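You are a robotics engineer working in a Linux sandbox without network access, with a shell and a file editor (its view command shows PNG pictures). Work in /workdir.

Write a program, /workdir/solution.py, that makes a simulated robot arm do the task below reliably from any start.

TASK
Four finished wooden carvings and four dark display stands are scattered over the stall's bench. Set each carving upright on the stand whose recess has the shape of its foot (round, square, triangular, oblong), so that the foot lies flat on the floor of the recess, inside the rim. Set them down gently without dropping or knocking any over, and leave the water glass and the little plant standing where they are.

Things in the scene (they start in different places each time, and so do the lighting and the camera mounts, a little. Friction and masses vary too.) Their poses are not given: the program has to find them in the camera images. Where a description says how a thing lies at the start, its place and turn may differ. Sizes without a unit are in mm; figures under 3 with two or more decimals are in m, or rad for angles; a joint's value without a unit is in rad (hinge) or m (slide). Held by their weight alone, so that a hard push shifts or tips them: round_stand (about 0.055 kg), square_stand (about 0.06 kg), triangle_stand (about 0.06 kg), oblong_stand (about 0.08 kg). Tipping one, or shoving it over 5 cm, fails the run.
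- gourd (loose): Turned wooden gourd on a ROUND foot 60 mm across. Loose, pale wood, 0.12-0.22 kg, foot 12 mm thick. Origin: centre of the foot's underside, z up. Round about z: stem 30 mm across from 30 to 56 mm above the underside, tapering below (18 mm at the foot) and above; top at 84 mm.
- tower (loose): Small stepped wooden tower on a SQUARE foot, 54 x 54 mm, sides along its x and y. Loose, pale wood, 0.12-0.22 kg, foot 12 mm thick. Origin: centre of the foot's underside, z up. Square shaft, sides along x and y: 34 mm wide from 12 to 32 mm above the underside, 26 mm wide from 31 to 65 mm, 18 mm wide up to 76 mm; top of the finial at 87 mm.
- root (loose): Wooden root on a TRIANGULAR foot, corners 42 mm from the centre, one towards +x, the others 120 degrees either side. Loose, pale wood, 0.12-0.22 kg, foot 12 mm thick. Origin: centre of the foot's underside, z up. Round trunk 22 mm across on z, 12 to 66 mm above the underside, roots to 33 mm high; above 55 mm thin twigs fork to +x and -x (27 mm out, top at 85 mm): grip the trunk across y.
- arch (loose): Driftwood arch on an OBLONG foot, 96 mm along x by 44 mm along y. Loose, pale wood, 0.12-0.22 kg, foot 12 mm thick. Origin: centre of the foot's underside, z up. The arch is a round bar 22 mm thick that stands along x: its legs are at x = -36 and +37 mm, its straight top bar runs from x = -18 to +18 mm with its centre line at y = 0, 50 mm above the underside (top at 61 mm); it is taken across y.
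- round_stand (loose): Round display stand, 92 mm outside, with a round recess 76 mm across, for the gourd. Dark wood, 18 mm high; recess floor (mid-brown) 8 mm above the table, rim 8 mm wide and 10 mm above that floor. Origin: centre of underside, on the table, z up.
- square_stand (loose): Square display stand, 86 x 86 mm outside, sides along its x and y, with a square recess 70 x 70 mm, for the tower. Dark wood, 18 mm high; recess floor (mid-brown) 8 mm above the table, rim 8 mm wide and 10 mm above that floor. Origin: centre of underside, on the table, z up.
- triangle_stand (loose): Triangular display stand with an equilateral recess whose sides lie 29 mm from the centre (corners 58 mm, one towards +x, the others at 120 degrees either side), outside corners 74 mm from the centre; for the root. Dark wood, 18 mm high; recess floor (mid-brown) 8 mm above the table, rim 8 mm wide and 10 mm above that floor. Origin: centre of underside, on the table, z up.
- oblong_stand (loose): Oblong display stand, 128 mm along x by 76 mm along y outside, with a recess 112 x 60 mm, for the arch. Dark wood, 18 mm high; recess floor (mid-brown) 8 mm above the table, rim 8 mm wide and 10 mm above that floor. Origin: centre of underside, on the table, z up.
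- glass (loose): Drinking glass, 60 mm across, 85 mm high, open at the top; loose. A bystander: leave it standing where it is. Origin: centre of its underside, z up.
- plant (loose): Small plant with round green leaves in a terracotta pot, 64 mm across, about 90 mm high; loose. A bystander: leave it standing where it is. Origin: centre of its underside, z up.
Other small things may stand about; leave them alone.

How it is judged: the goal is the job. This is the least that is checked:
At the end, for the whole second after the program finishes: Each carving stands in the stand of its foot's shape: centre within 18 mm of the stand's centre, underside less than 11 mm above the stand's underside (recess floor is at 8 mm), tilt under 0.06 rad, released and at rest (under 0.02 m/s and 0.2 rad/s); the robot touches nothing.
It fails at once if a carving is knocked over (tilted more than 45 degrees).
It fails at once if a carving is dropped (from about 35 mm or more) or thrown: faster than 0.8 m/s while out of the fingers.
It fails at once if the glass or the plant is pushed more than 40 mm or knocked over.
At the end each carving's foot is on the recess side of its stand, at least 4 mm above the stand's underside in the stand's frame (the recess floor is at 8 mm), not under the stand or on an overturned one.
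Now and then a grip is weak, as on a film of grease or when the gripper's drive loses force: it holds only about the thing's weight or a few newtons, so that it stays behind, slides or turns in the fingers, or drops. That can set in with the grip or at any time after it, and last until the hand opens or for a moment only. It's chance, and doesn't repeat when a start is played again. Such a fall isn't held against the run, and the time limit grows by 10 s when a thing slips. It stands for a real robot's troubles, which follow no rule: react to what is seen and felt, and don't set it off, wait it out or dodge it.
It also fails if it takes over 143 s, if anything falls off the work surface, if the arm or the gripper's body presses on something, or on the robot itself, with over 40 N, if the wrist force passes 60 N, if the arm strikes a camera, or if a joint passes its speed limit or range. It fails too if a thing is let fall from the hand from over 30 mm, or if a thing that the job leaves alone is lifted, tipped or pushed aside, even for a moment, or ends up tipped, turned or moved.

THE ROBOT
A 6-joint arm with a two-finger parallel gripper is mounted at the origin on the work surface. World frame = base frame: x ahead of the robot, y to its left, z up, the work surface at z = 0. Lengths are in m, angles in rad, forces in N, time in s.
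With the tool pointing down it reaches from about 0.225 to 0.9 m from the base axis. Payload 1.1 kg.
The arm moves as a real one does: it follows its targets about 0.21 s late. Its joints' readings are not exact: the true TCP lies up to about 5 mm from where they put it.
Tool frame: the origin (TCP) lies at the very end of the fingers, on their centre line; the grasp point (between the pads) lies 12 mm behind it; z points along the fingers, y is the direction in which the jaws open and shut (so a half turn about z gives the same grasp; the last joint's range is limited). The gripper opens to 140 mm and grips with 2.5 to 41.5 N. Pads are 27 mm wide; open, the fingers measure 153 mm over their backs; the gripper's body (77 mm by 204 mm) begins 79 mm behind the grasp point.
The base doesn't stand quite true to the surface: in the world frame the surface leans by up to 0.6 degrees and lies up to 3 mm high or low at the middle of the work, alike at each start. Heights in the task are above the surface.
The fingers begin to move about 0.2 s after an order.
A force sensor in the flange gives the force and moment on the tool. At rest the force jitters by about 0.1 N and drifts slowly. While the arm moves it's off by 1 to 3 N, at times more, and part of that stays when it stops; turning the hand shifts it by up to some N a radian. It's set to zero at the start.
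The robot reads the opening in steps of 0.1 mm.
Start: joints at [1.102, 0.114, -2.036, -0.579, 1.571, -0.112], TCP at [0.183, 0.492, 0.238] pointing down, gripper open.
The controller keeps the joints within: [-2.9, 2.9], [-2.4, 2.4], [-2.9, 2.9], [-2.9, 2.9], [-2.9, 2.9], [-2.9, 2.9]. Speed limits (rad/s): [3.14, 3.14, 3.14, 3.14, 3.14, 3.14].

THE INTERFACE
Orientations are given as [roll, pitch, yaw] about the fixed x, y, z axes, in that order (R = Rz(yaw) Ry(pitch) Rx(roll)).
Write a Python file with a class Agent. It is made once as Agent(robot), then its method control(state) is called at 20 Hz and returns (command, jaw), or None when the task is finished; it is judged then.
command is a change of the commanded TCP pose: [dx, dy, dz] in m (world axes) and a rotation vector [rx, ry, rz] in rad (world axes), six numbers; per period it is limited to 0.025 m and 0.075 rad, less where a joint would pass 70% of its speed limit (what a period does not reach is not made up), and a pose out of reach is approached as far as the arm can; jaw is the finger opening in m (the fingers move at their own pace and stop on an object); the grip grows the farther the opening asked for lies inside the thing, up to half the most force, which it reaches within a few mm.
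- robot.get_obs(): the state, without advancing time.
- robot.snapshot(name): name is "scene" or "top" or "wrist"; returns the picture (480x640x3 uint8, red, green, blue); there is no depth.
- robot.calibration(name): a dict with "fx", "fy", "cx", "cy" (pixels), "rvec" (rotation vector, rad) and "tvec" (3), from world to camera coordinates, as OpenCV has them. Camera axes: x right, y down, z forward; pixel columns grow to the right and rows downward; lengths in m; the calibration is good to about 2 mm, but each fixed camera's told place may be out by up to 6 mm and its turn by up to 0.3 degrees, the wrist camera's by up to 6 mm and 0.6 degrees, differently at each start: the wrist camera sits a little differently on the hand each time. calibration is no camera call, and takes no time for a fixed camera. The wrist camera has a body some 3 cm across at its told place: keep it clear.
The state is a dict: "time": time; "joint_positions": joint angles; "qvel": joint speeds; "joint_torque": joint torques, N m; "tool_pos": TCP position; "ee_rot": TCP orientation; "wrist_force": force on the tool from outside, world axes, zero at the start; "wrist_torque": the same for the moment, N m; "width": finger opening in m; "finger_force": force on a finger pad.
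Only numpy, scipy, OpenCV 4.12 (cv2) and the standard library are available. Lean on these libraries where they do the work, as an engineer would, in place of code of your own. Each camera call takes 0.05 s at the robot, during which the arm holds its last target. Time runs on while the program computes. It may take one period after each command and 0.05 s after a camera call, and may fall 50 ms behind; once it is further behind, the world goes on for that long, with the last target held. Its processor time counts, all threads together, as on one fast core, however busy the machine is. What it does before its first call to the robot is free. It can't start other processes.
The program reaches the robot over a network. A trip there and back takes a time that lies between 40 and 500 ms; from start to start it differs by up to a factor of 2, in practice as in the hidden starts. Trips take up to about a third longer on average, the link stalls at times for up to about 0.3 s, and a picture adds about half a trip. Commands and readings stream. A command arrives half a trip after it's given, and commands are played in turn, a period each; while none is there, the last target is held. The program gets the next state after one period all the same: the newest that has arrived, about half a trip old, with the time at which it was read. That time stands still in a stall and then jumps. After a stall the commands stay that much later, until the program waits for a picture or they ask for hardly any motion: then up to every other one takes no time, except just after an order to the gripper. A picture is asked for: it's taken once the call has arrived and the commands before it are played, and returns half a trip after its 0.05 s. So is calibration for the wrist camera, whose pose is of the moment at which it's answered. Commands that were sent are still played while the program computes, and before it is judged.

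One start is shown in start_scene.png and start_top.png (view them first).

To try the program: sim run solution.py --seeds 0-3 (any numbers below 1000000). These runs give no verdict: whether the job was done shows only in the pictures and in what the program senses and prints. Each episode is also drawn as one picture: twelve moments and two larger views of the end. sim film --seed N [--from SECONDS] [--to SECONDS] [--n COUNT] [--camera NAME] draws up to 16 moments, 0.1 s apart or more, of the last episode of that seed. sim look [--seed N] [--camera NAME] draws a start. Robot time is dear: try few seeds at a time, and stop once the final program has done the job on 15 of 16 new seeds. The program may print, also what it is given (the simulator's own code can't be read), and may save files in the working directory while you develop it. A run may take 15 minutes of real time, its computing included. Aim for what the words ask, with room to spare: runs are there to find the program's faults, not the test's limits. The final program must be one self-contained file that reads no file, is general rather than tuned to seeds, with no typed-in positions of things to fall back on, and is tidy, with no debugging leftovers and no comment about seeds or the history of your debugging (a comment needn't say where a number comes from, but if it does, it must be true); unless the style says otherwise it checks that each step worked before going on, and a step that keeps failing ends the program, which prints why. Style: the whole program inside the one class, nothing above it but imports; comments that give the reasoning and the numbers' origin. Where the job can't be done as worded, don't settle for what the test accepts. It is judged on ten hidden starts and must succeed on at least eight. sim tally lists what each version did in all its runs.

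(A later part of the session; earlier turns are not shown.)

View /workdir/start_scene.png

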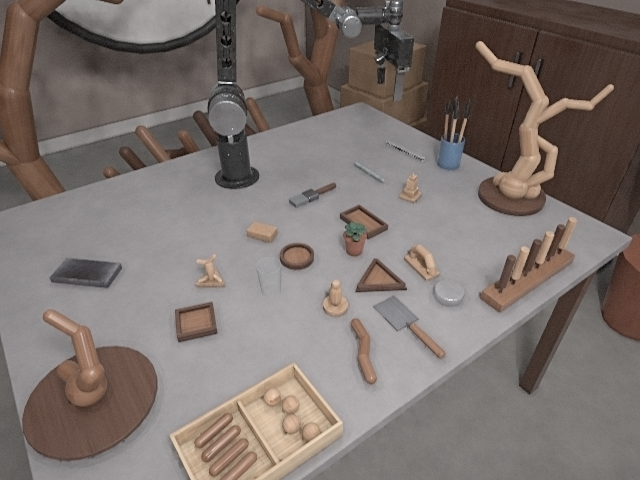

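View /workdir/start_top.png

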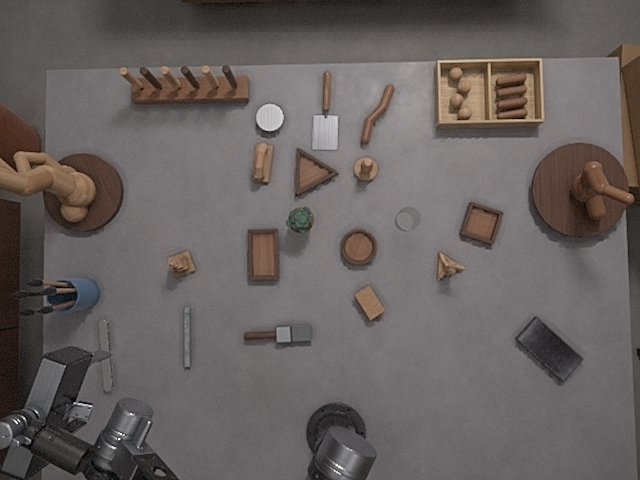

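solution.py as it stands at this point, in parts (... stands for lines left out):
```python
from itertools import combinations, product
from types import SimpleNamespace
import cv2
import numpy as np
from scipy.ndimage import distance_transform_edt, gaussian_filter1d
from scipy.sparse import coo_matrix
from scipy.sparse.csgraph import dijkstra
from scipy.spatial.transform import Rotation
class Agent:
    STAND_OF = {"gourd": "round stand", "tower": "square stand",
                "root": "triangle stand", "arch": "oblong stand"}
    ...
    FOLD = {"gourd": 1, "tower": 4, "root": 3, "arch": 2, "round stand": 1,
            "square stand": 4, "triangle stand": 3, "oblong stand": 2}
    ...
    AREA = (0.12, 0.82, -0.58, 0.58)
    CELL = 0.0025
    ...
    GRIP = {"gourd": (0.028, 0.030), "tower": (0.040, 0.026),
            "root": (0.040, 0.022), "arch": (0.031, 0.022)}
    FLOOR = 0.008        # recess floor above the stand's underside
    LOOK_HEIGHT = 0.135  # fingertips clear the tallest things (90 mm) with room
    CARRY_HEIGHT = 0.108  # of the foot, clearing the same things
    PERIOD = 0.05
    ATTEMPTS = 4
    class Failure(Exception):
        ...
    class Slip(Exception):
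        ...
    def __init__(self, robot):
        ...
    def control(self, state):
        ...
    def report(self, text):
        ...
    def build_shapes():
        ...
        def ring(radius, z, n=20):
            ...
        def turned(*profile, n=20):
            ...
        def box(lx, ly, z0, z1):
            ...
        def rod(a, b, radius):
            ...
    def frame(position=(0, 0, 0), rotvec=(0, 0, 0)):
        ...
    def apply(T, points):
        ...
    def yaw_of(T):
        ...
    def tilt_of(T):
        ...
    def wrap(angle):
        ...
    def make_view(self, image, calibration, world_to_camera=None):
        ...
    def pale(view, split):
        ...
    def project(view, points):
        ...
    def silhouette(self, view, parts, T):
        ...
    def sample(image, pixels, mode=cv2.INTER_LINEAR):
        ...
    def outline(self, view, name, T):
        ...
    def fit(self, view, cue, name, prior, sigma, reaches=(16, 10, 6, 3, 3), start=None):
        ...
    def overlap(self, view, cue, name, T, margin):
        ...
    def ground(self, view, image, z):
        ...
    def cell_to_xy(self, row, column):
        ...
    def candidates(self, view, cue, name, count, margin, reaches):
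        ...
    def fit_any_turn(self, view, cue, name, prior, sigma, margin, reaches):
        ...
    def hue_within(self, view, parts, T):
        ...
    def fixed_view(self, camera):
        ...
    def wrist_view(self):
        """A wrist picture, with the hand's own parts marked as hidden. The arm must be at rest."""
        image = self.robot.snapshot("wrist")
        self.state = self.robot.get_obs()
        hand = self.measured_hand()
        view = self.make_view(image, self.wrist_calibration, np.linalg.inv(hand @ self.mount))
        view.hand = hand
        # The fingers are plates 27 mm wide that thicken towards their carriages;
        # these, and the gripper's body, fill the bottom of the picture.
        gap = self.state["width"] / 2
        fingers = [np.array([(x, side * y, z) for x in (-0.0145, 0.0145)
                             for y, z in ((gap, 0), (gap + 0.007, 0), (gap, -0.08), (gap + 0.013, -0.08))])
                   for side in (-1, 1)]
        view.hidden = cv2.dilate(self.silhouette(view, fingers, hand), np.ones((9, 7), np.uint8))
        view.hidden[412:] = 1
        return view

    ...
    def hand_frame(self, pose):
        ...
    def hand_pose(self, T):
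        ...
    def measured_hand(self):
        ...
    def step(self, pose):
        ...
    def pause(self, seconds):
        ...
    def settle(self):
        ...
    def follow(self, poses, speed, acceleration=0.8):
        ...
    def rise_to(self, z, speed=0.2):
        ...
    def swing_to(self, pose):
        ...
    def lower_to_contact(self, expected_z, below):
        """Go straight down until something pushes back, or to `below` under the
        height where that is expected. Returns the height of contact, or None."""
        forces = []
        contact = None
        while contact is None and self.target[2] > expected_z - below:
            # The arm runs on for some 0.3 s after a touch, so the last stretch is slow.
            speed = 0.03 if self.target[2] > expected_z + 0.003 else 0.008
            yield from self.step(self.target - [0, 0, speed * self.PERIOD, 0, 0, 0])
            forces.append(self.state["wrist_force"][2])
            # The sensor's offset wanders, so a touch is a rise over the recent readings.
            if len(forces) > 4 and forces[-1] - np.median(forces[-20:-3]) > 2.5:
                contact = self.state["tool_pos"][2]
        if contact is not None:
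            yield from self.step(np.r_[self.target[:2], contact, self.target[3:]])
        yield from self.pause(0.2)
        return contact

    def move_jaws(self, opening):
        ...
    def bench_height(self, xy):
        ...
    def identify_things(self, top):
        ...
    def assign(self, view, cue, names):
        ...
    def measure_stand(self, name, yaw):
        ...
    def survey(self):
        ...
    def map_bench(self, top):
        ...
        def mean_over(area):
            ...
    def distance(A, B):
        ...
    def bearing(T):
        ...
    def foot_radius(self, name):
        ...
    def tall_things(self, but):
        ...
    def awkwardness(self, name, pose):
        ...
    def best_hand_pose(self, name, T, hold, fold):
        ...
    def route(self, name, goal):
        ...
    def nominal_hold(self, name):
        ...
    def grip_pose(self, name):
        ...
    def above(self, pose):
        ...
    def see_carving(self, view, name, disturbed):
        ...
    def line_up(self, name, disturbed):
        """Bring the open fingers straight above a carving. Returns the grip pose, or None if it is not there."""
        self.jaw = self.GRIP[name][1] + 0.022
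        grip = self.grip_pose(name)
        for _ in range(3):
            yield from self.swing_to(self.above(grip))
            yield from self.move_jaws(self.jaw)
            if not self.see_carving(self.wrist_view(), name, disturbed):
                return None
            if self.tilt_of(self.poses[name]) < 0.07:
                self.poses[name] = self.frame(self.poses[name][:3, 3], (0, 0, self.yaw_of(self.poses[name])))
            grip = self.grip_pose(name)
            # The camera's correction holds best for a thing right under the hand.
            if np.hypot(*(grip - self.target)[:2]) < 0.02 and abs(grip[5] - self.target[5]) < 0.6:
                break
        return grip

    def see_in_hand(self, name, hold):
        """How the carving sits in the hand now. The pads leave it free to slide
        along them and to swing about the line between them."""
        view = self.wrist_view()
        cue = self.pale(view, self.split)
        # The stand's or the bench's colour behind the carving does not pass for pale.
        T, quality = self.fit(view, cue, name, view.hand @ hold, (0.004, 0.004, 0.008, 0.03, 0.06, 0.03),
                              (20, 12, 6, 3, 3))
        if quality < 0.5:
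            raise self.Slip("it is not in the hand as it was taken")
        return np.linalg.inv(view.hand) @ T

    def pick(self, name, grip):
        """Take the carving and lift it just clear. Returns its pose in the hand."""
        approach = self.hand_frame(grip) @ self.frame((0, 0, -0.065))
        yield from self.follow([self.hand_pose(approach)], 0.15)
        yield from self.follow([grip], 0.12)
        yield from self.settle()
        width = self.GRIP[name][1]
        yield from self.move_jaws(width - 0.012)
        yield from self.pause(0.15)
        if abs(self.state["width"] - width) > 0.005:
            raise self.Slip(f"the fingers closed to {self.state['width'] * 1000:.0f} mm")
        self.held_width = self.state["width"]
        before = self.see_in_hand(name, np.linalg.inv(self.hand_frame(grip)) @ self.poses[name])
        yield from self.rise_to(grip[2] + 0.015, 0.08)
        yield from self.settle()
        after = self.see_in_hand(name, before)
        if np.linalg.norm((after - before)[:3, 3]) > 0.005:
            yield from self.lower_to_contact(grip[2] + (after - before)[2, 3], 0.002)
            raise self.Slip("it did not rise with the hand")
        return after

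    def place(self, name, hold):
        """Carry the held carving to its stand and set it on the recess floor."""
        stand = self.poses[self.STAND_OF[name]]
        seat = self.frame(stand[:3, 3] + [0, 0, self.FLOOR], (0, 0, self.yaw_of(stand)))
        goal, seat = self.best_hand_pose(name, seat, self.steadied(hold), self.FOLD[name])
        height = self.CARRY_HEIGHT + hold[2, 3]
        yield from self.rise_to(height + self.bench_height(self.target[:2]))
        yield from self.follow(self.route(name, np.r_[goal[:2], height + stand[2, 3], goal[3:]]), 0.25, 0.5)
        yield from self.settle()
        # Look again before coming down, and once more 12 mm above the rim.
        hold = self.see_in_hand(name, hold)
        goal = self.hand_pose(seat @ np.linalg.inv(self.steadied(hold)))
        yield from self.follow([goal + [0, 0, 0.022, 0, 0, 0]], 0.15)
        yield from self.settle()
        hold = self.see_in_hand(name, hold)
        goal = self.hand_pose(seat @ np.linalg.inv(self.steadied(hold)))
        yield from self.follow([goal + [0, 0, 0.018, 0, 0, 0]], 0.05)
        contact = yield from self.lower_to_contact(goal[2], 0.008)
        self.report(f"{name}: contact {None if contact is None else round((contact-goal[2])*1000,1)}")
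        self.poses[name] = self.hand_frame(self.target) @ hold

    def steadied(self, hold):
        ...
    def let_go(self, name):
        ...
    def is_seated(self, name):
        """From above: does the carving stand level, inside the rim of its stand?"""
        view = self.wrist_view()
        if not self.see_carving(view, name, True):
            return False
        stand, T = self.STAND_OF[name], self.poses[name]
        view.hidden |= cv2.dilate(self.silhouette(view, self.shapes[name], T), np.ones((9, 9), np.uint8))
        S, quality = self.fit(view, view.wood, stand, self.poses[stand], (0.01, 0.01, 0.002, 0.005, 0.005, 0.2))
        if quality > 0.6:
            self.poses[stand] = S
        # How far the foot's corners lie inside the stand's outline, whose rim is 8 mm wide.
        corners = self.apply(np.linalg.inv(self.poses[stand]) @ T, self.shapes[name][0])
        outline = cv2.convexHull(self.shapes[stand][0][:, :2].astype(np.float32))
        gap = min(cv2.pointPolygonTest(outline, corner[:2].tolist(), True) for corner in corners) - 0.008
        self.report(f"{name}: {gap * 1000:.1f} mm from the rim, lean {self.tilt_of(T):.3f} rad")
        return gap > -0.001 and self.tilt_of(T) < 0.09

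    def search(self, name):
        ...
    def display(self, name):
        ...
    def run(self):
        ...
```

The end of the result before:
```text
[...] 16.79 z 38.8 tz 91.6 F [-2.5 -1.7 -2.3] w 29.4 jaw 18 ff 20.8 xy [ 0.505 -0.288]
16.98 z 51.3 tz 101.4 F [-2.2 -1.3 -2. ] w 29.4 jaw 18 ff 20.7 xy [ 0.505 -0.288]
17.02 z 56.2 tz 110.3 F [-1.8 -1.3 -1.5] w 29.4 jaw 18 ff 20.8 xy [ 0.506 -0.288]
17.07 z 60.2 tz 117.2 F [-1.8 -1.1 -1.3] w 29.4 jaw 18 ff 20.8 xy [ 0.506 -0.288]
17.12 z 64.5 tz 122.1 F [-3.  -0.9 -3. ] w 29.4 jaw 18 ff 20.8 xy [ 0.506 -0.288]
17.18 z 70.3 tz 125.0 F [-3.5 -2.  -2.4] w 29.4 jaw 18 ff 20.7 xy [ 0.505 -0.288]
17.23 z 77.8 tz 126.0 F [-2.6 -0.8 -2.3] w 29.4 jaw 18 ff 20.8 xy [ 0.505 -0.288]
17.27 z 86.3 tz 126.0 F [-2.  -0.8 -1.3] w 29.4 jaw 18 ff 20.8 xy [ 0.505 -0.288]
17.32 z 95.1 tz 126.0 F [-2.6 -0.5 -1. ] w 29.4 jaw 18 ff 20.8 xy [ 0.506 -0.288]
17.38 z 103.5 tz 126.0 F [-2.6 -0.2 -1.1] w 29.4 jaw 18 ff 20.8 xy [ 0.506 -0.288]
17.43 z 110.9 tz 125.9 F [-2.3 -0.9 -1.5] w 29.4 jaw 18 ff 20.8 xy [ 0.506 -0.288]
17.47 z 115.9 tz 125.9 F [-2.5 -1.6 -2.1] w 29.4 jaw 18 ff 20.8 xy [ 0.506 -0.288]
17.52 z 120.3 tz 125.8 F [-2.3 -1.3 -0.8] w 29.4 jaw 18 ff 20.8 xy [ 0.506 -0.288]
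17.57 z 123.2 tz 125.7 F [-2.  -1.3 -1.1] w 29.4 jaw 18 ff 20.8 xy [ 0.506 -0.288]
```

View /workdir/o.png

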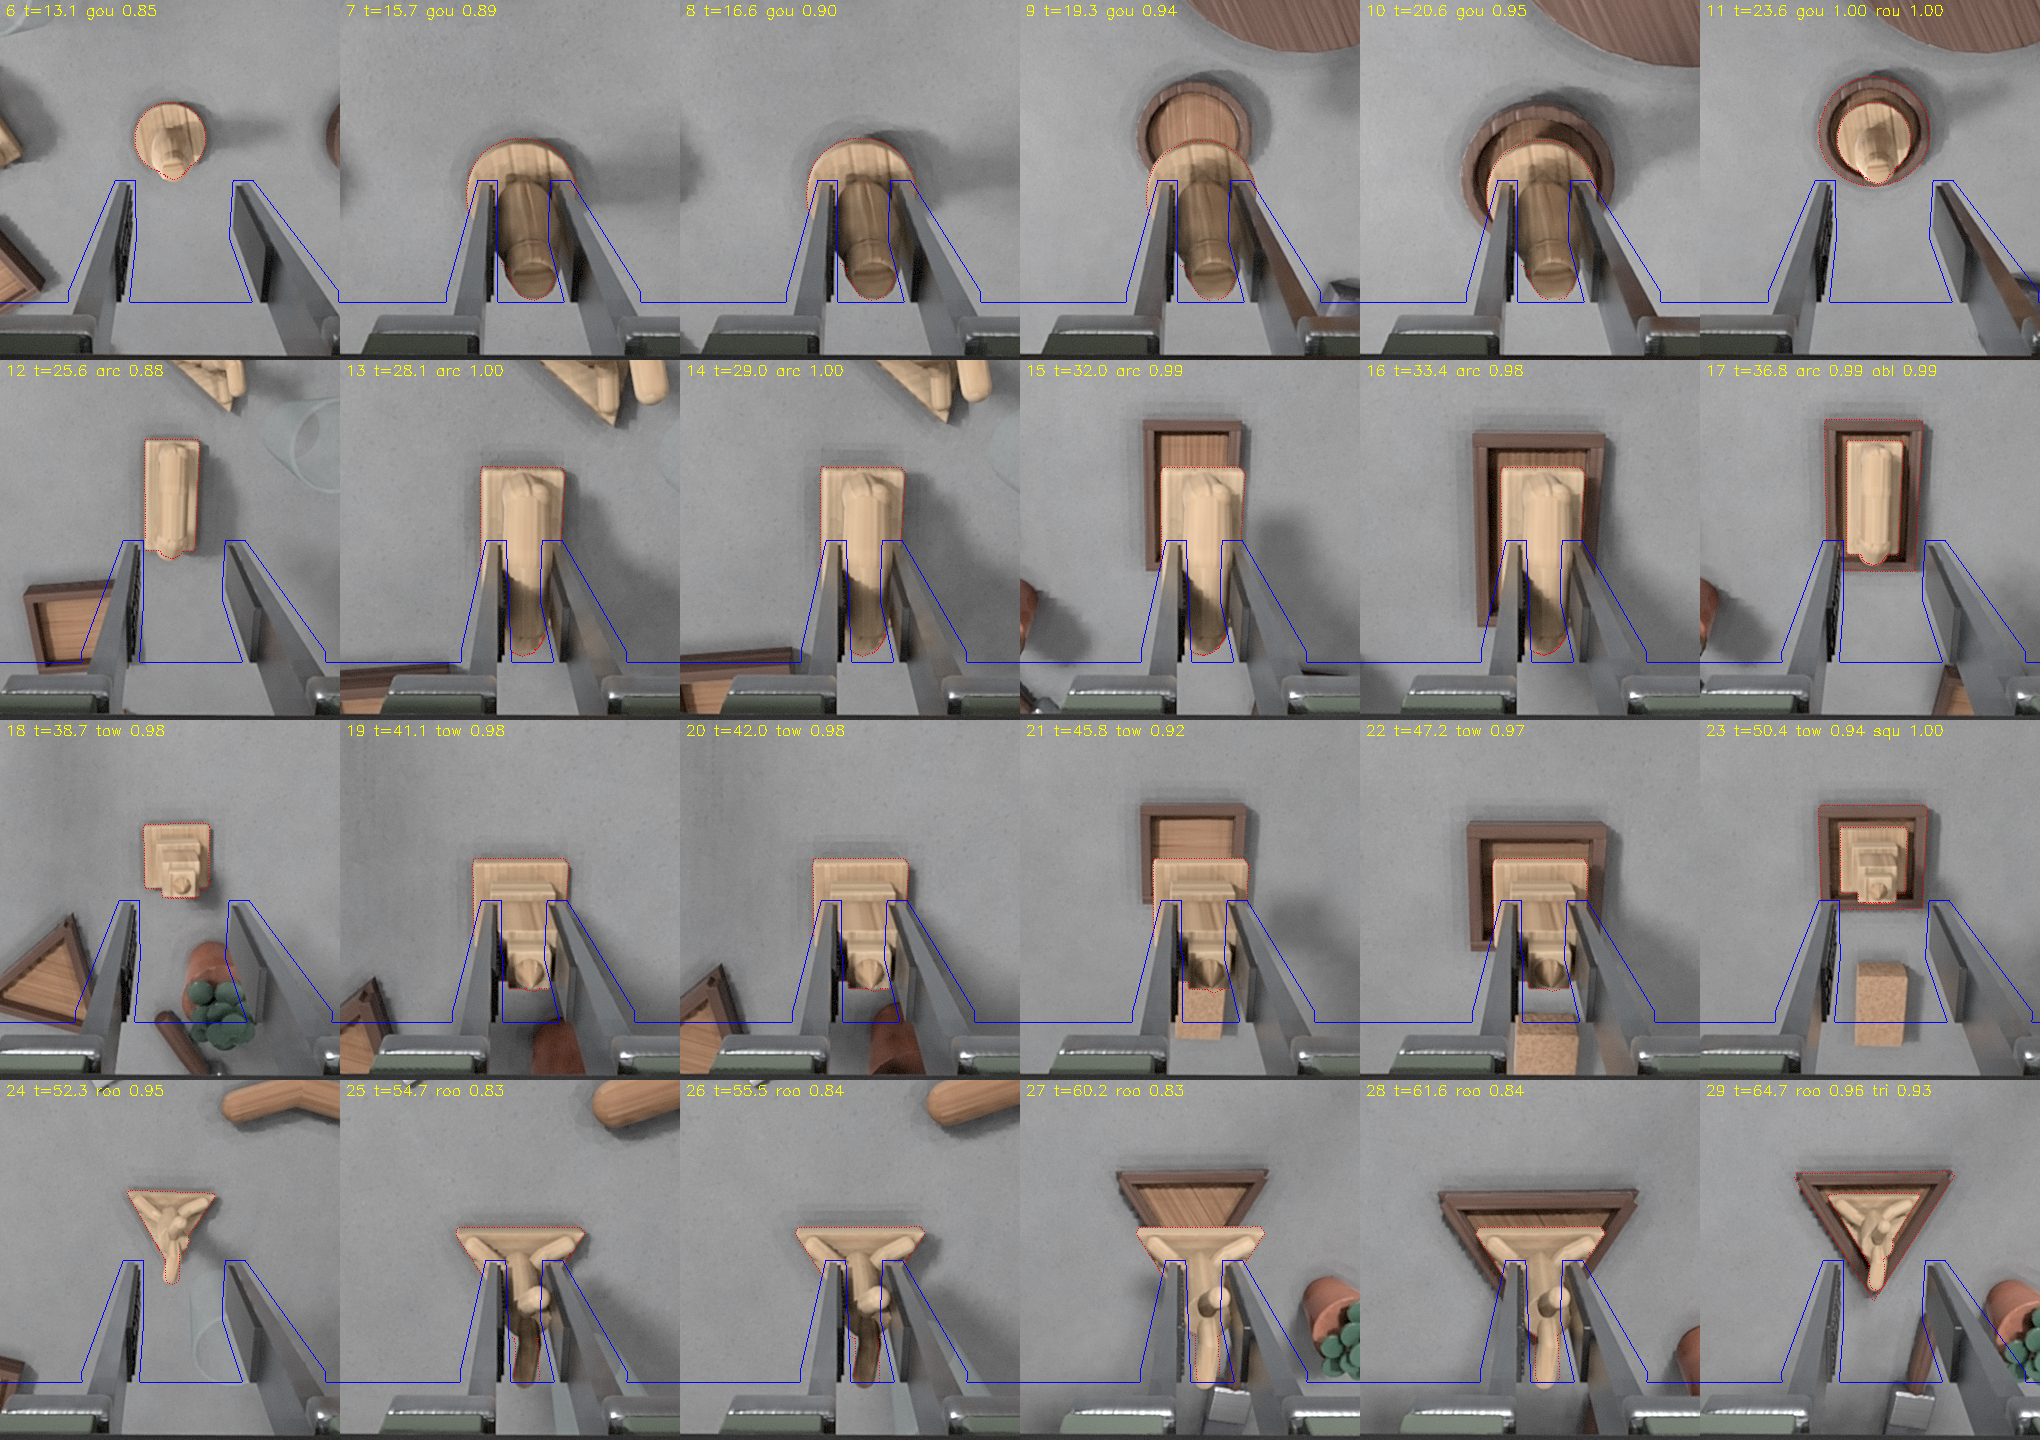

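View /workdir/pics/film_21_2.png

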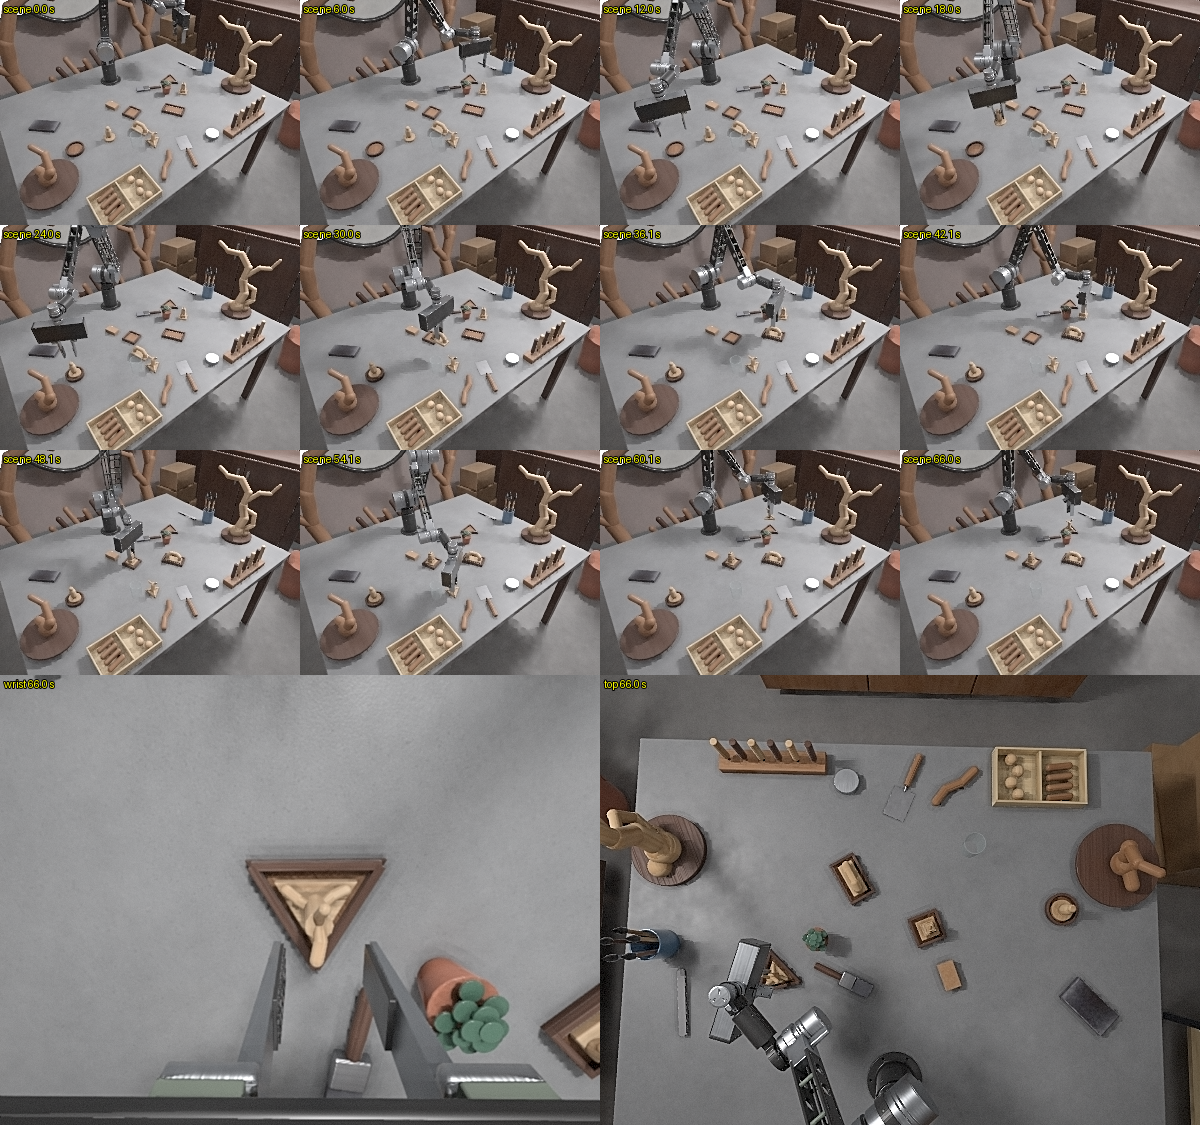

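```bash
cd /workdir; python3 - <<'E'
s=open('solution.py').read()
def rep(a,b):
    global s
    assert s.count(a)==1,(a,s.count(a)); s=s.replace(a,b)
rep('''        fingers = [np.array([(x, side * y, z) for x in (-0.0145, 0.0145)
                             for y, z in ((gap, 0), (gap + 0.007, 0), (gap, -0.08), (gap + 0.013, -0.08))])
                   for side in (-1, 1)]
        view.hidden = cv2.dilate(self.silhouette(view, fingers, hand), np.ones((9, 7), np.uint8))
        view.hidden[412:] = 1
''','''        finger = ((gap, 0), (gap + 0.007, 0), (gap, -0.08), (gap + 0.013, -0.08))
        carriage = ((gap, -0.078), (gap + 0.035, -0.078), (gap, -0.11), (gap + 0.035, -0.11))
        parts = [np.array([(x, side * y, z) for x in (-0.0145, 0.0145) for y, z in section])
                 for side in (-1, 1) for section in (finger, carriage)]
        view.hidden = cv2.dilate(self.silhouette(view, parts, hand), np.ones((9, 7), np.uint8))
        view.hidden[448:] = 1
''')
rep("expected_z + 0.003 else 0.008","expected_z + 0.007 else 0.008")
rep("yield from self.pause(0.2)\n        return contact","yield from self.pause(0.35)\n        return contact")
rep("self.poses[name]) < 0.07","self.poses[name]) < 0.09")
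rep("return gap > -0.001 and self.tilt_of(T) < 0.09","return gap > 0.0015 and self.tilt_of(T) < 0.12")
rep('''        T, quality = self.fit(view, cue, name, view.hand @ hold, (0.004''','''        T, quality = self.fit(view, cue, name, view.hand @ hold @ self.bias, (0.004''')
rep("return np.linalg.inv(view.hand) @ T\n","return np.linalg.inv(view.hand) @ T @ np.linalg.inv(self.bias)\n")
rep('''        before = self.see_in_hand(name, np.linalg.inv(self.hand_frame(grip)) @ self.poses[name])
''','''        # The carving still rests where it was measured, so a difference in height or
        # lean in this look is the fit's own error, and is taken out of the later looks.
        self.bias = np.eye(4)
        before = np.linalg.inv(self.measured_hand()) @ self.poses[name]
        error = np.linalg.inv(before) @ self.see_in_hand(name, before)
        lean = Rotation.from_matrix(error[:3, :3]).as_rotvec() * [1, 1, 0]
        self.bias = self.frame((0, 0, error[2, 3]), np.clip(lean, -0.05, 0.05))
        before = before @ error @ np.linalg.inv(self.bias)
''')
rep("seat = self.frame(stand[:3, 3] + [0, 0, self.FLOOR], (0, 0, self.yaw_of(stand)))","seat = self.frame([*stand[:2, 3], self.bench_height(stand[:2, 3]) + self.FLOOR], (0, 0, self.yaw_of(stand)))")
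open('solution.py','w').write(s)
E
python3 mkdev.py 1; sim run dev.py --seeds 20-23 | grep -v ' see '
```

```text
seed 20: ran (78.17 s, 0.62 s of it while the program computed)
  peaks (forces smoothed over 0.04 s; joint_speed as a share of its limit): {'wrist_N': 8.38, 'joint_speed': 0.37}
  printed:
      12.2 s  found all four pairs; wrist camera corrected by [-2.4 -0.9] mm
      16.3 s     hold [ 1.8 -0.5  2.4] [ 0.004 -0.02  -0.002] q=0.92 w=29.5 f=10.9
      17.2 s     hold [  1.9  -0.2 -13. ] [ 0.002  0.018 -0.001] q=0.95 w=29.5 f=10.9
      18.1 s  gourd: it did not rise with the hand
      24.9 s     hold [ 1.  -0.3  0.1] [ 0.004 -0.015  0.   ] q=0.92 w=29.4 f=20.7
      25.7 s     hold [ 1.2 -0.4 -2.1] [ 0.001 -0.012 -0.001] q=0.91 w=29.4 f=20.7
      29.9 s     hold [ 1.1 -0.7 -2.4] [-0.001 -0.012 -0.001] q=0.88 w=29.4 f=20.7
      31.3 s     hold [ 2.3 -0.4  2.1] [ 0.     0.017 -0.001] q=0.95 w=29.4 f=20.7
      32.8 s  gourd: contact 5.8
      34.7 s  gourd: 6.4 mm from the rim, lean 0.014 rad
      39.3 s     hold [ 1.2 -0.4  2.8] [-0.005  0.042  0.002] q=0.80 w=21.5 f=20.7
      40.1 s     hold [ 1.7 -0.2  0.3] [ 0.     0.016 -0.001] q=0.83 w=21.5 f=20.7
      43.5 s     hold [ 1.5 -0.4 -0.5] [0.002 0.008 0.008] q=0.85 w=21.5 f=20.7
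      44.8 s     hold [ 2.9 -0.3  4.3] [-0.008  0.028  0.012] q=0.80 w=21.5 f=20.7
      46.5 s  root: contact 4.6
      48.3 s  root: 5.5 mm from the rim, lean 0.033 rad
      53.5 s     hold [-0.   0.1  2.1] [0.019 0.017 0.003] q=0.94 w=21.6 f=20.8
      54.4 s     hold [-0.1  0.4  0.6] [ 0.008  0.024 -0.002] q=0.90 w=21.6 f=20.7
      57.6 s     hold [-0.1  0.  -0.9] [ 0.014  0.03  -0.   ] q=0.90 w=21.6 f=20.7
      59.0 s     hold [0.8 0.  1.6] [-0.008 -0.003 -0.002] q=0.98 w=21.6 f=20.8
      60.9 s  arch: contact 2.1
      62.8 s  arch: 7.2 mm from the rim, lean 0.083 rad
      68.3 s     hold [ 0.1 -0.1  0.7] [0.003 0.029 0.   ] q=0.99 w=25.9 f=20.8
      69.2 s     hold [ 0.1 -0.1 -1.1] [ 0.     0.001 -0.003] q=1.00 w=25.9 f=20.8
      71.8 s     hold [-0.4 -0.2 -0.8] [0.    0.009 0.003] q=1.00 w=25.9 f=20.7
      73.2 s     hold [ 1.2 -0.1  3.3] [ 0.002  0.026 -0.003] q=1.00 w=25.9 f=20.7
      74.8 s  tower: contact 4.7
      76.8 s  tower: 7.0 mm from the rim, lean 0.019 rad
      76.8 s  all four carvings stand in their stands
    /workdir/data/run_1931687584.pkl
seed 21: ran (73.48 s, 0.38 s of it while the program computed)
  peaks (forces smoothed over 0.04 s; joint_speed as a share of its limit): {'wrist_N': 9.94, 'joint_speed': 0.42}
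  printed:
      11.6 s  found all four pairs; wrist camera corrected by [0.9 0.4] mm
      17.5 s     hold [1.1 0.1 3.3] [-0.008 -0.008 -0.003] q=0.91 w=29.5 f=20.7
      18.3 s     hold [ 1.1  0.1 -1.6] [-0.003 -0.006 -0.006] q=0.89 w=29.5 f=20.7
      21.6 s     hold [ 0.1  0.1 -2.2] [-0.004  0.004 -0.009] q=0.90 w=29.5 f=20.7
      22.9 s     hold [ 0.6  0.1 -1.2] [-0.004  0.008 -0.009] q=0.92 w=29.5 f=20.7
      25.0 s  gourd: contact -0.3
      26.9 s  gourd: 6.4 mm from the rim, lean 0.033 rad
      31.1 s     hold [-0.6  0.1  1. ] [-0.002  0.034  0.001] q=0.95 w=25.9 f=20.7
      31.9 s     hold [-0.6  0.2 -0.7] [ 0.006  0.007 -0.001] q=0.98 w=25.9 f=20.7
      34.3 s     hold [-1.4  0.  -2.6] [-0.002  0.002 -0.002] q=0.97 w=25.9 f=20.7
      35.6 s     hold [-1.2  0.2 -2.3] [-0.001 -0.002 -0.002] q=0.99 w=25.9 f=20.7
      37.9 s  tower: contact -1.5
      39.6 s  tower: 7.6 mm from the rim, lean 0.010 rad
      44.2 s     hold [-0.   0.3  1. ] [ 0.008 -0.005  0.   ] q=0.96 w=21.6 f=20.7
      45.0 s     hold [-0.1  0.6 -2.1] [0.014 0.005 0.002] q=0.93 w=21.6 f=20.7
      50.2 s     hold [-0.2  0.7 -3.7] [ 0.022 -0.015  0.004] q=0.92 w=21.6 f=20.7
      51.6 s     hold [-0.5  0.6 -4.5] [ 0.03  -0.001  0.004] q=0.95 w=21.6 f=20.7
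      54.2 s  arch: contact -4.2
      56.1 s  arch: 7.1 mm from the rim, lean 0.025 rad
      60.5 s     hold [-0.3  0.6  1.3] [-0.014  0.028  0.002] q=0.79 w=21.5 f=20.8
      61.3 s     hold [-0.1  0.4 -0.1] [-0.005  0.014  0.006] q=0.84 w=21.5 f=20.7
      66.4 s     hold [-2.8 -0.2 -4.2] [-0.009  0.029  0.02 ] q=0.81 w=21.5 f=20.7
      67.8 s     hold [-2.  -0.1 -3.6] [-0.011  0.013  0.016] q=0.82 w=21.5 f=20.7
      70.2 s  root: contact -1.8
      72.1 s  root: 6.6 mm from the rim, lean 0.032 rad
      72.1 s  all four carvings stand in their stands
    /workdir/data/run_1922190738.pkl
seed 22: ran (72.05 s, 0.41 s of it while the program computed)
  peaks (forces smoothed over 0.04 s; joint_speed as a share of its limit): {'wrist_N': 7.05, 'joint_speed': 0.44}
  printed:
      11.8 s  found all four pairs; wrist camera corrected by [-3.2  0.4] mm
      16.8 s     hold [-0.2  0.6  3.2] [-0.007  0.026  0.009] q=0.81 w=21.5 f=20.8
      17.6 s     hold [-0.   0.2 -0.7] [-0.006  0.009  0.015] q=0.82 w=21.5 f=20.7
      23.9 s     hold [-0.1  0.  -1.6] [-0.006  0.004  0.009] q=0.82 w=21.5 f=20.7
      25.3 s     hold [1.3 0.3 3. ] [-0.01   0.026  0.015] q=0.80 w=21.5 f=20.7
      26.9 s  root: contact 5.0
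      28.7 s  root: 4.5 mm from the rim, lean 0.026 rad
      33.4 s     hold [-1.3  0.   0.9] [0.004 0.038 0.007] q=0.98 w=25.9 f=20.7
      34.2 s     hold [-1.1  0.  -0.8] [0.    0.003 0.007] q=1.00 w=25.9 f=20.7
      36.8 s     hold [-0.4  0.5 -1.5] [ 0.004 -0.018  0.009] q=0.98 w=25.9 f=20.7
      38.1 s     hold [0.4 0.5 1.8] [0.004 0.002 0.003] q=0.97 w=25.9 f=20.7
      39.9 s  tower: contact 3.2
      41.9 s  tower: 6.4 mm from the rim, lean 0.007 rad
      46.8 s     hold [0.5 0.1 3. ] [-0.002 -0.012  0.002] q=0.90 w=29.4 f=20.7
      47.6 s     hold [ 0.6  0.1 -0.9] [ 0.    -0.001  0.002] q=0.91 w=29.4 f=20.8
      50.7 s     hold [ 0.7  0.1 -2.9] [-0.001 -0.022  0.001] q=0.89 w=29.4 f=20.8
      52.0 s     hold [1.5 0.3 0.5] [ 0.     0.    -0.002] q=0.91 w=29.4 f=20.8
      53.8 s  gourd: contact 3.3
      55.8 s  gourd: 7.4 mm from the rim, lean 0.020 rad
      61.1 s     hold [-0.1  0.3  3. ] [ 0.003 -0.017 -0.001] q=0.99 w=20.7 f=20.7
      62.0 s     hold [ 0.1  0.3 -1.1] [ 0.001 -0.005 -0.002] q=1.00 w=20.7 f=20.7
      65.0 s     hold [1.1 0.6 0.1] [ 0.005 -0.007 -0.001] q=0.99 w=20.7 f=20.7
      66.5 s     hold [1.6 0.8 0.8] [ 0.004 -0.022 -0.003] q=0.97 w=20.7 f=20.7
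      68.7 s  arch: contact -1.0
      70.7 s  arch: 6.8 mm from the rim, lean 0.079 rad
      70.7 s  all four carvings stand in their stands
    /workdir/data/run_1915961456.pkl
seed 23: ran (67.73 s, 0.42 s of it while the program computed)
  peaks (forces smoothed over 0.04 s; joint_speed as a share of its limit): {'wrist_N': 9.01, 'joint_speed': 0.39}
  printed:
      11.5 s  found all four pairs; wrist camera corrected by [-4.9  0.8] mm
      16.3 s     hold [-0.3  0.7  1.8] [-0.033  0.019  0.   ] q=0.94 w=21.5 f=20.8
      17.1 s     hold [ 0.   0.8 -0.2] [-0.002  0.007 -0.001] q=0.95 w=21.5 f=20.7
      20.0 s     hold [0.2 0.4 0.2] [-0.004  0.003  0.002] q=0.95 w=21.5 f=20.7
      21.4 s     hold [ 0.9  0.5 -1.2] [-0.007  0.018 -0.   ] q=0.94 w=21.5 f=20.8
      23.0 s  root: contact 4.8
      24.7 s  root: 7.1 mm from the rim, lean 0.042 rad
      28.9 s     hold [-0.6  0.7  1. ] [-0.     0.04   0.003] q=0.98 w=25.9 f=20.8
      29.8 s     hold [-0.7  0.7 -0.8] [-0.     0.007  0.004] q=0.99 w=25.9 f=20.7
      33.4 s     hold [-0.7  0.3 -3.4] [ 0.    -0.012 -0.002] q=0.94 w=25.9 f=20.7
      34.7 s     hold [0.7 0.7 1.3] [-0.001  0.012 -0.006] q=0.96 w=25.9 f=20.7
      36.5 s  tower: contact 3.5
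      38.2 s  tower: 7.0 mm from the rim, lean 0.034 rad
      42.8 s     hold [1.4 0.7 4.6] [-0.001  0.    -0.003] q=0.92 w=29.4 f=20.7
      43.7 s     hold [ 1.6  0.7 -1.6] [ 0.001 -0.006 -0.005] q=0.89 w=29.4 f=20.7
      46.9 s     hold [ 1.4  0.3 -3.7] [-0.    -0.025 -0.006] q=0.89 w=29.4 f=20.7
      48.2 s     hold [ 2.7  0.7 -0.3] [ 0.001 -0.007 -0.009] q=0.96 w=29.4 f=20.7
      50.2 s  gourd: contact 1.6
      51.9 s  gourd: 6.9 mm from the rim, lean 0.013 rad
      57.0 s     hold [0.1 1.  3. ] [0.013 0.013 0.002] q=0.94 w=21.6 f=20.7
      57.8 s     hold [-0.1  1.1 -0.4] [ 0.005  0.03  -0.002] q=0.94 w=21.6 f=20.7
      61.2 s     hold [ 0.   1.  -0.3] [0.019 0.05  0.003] q=0.84 w=21.6 f=20.8
      62.6 s     hold [0.6 1.1 1.5] [ 0.003  0.041 -0.001] q=0.95 w=21.6 f=20.8
      64.5 s  arch: contact 1.3
      66.3 s  arch: 6.6 mm from the rim, lean 0.090 rad
      66.3 s  all four carvings stand in their stands
    /workdir/data/run_1909482975.pkl
seed 20 drawn, picture: /workdir/pics/film_25_20.png
seed 21 drawn, picture: /workdir/pics/film_25_21.png
seed 22 drawn, picture: /workdir/pics/film_25_22.png
seed 23 drawn, picture: /workdir/pics/film_25_23.png
4 run
```

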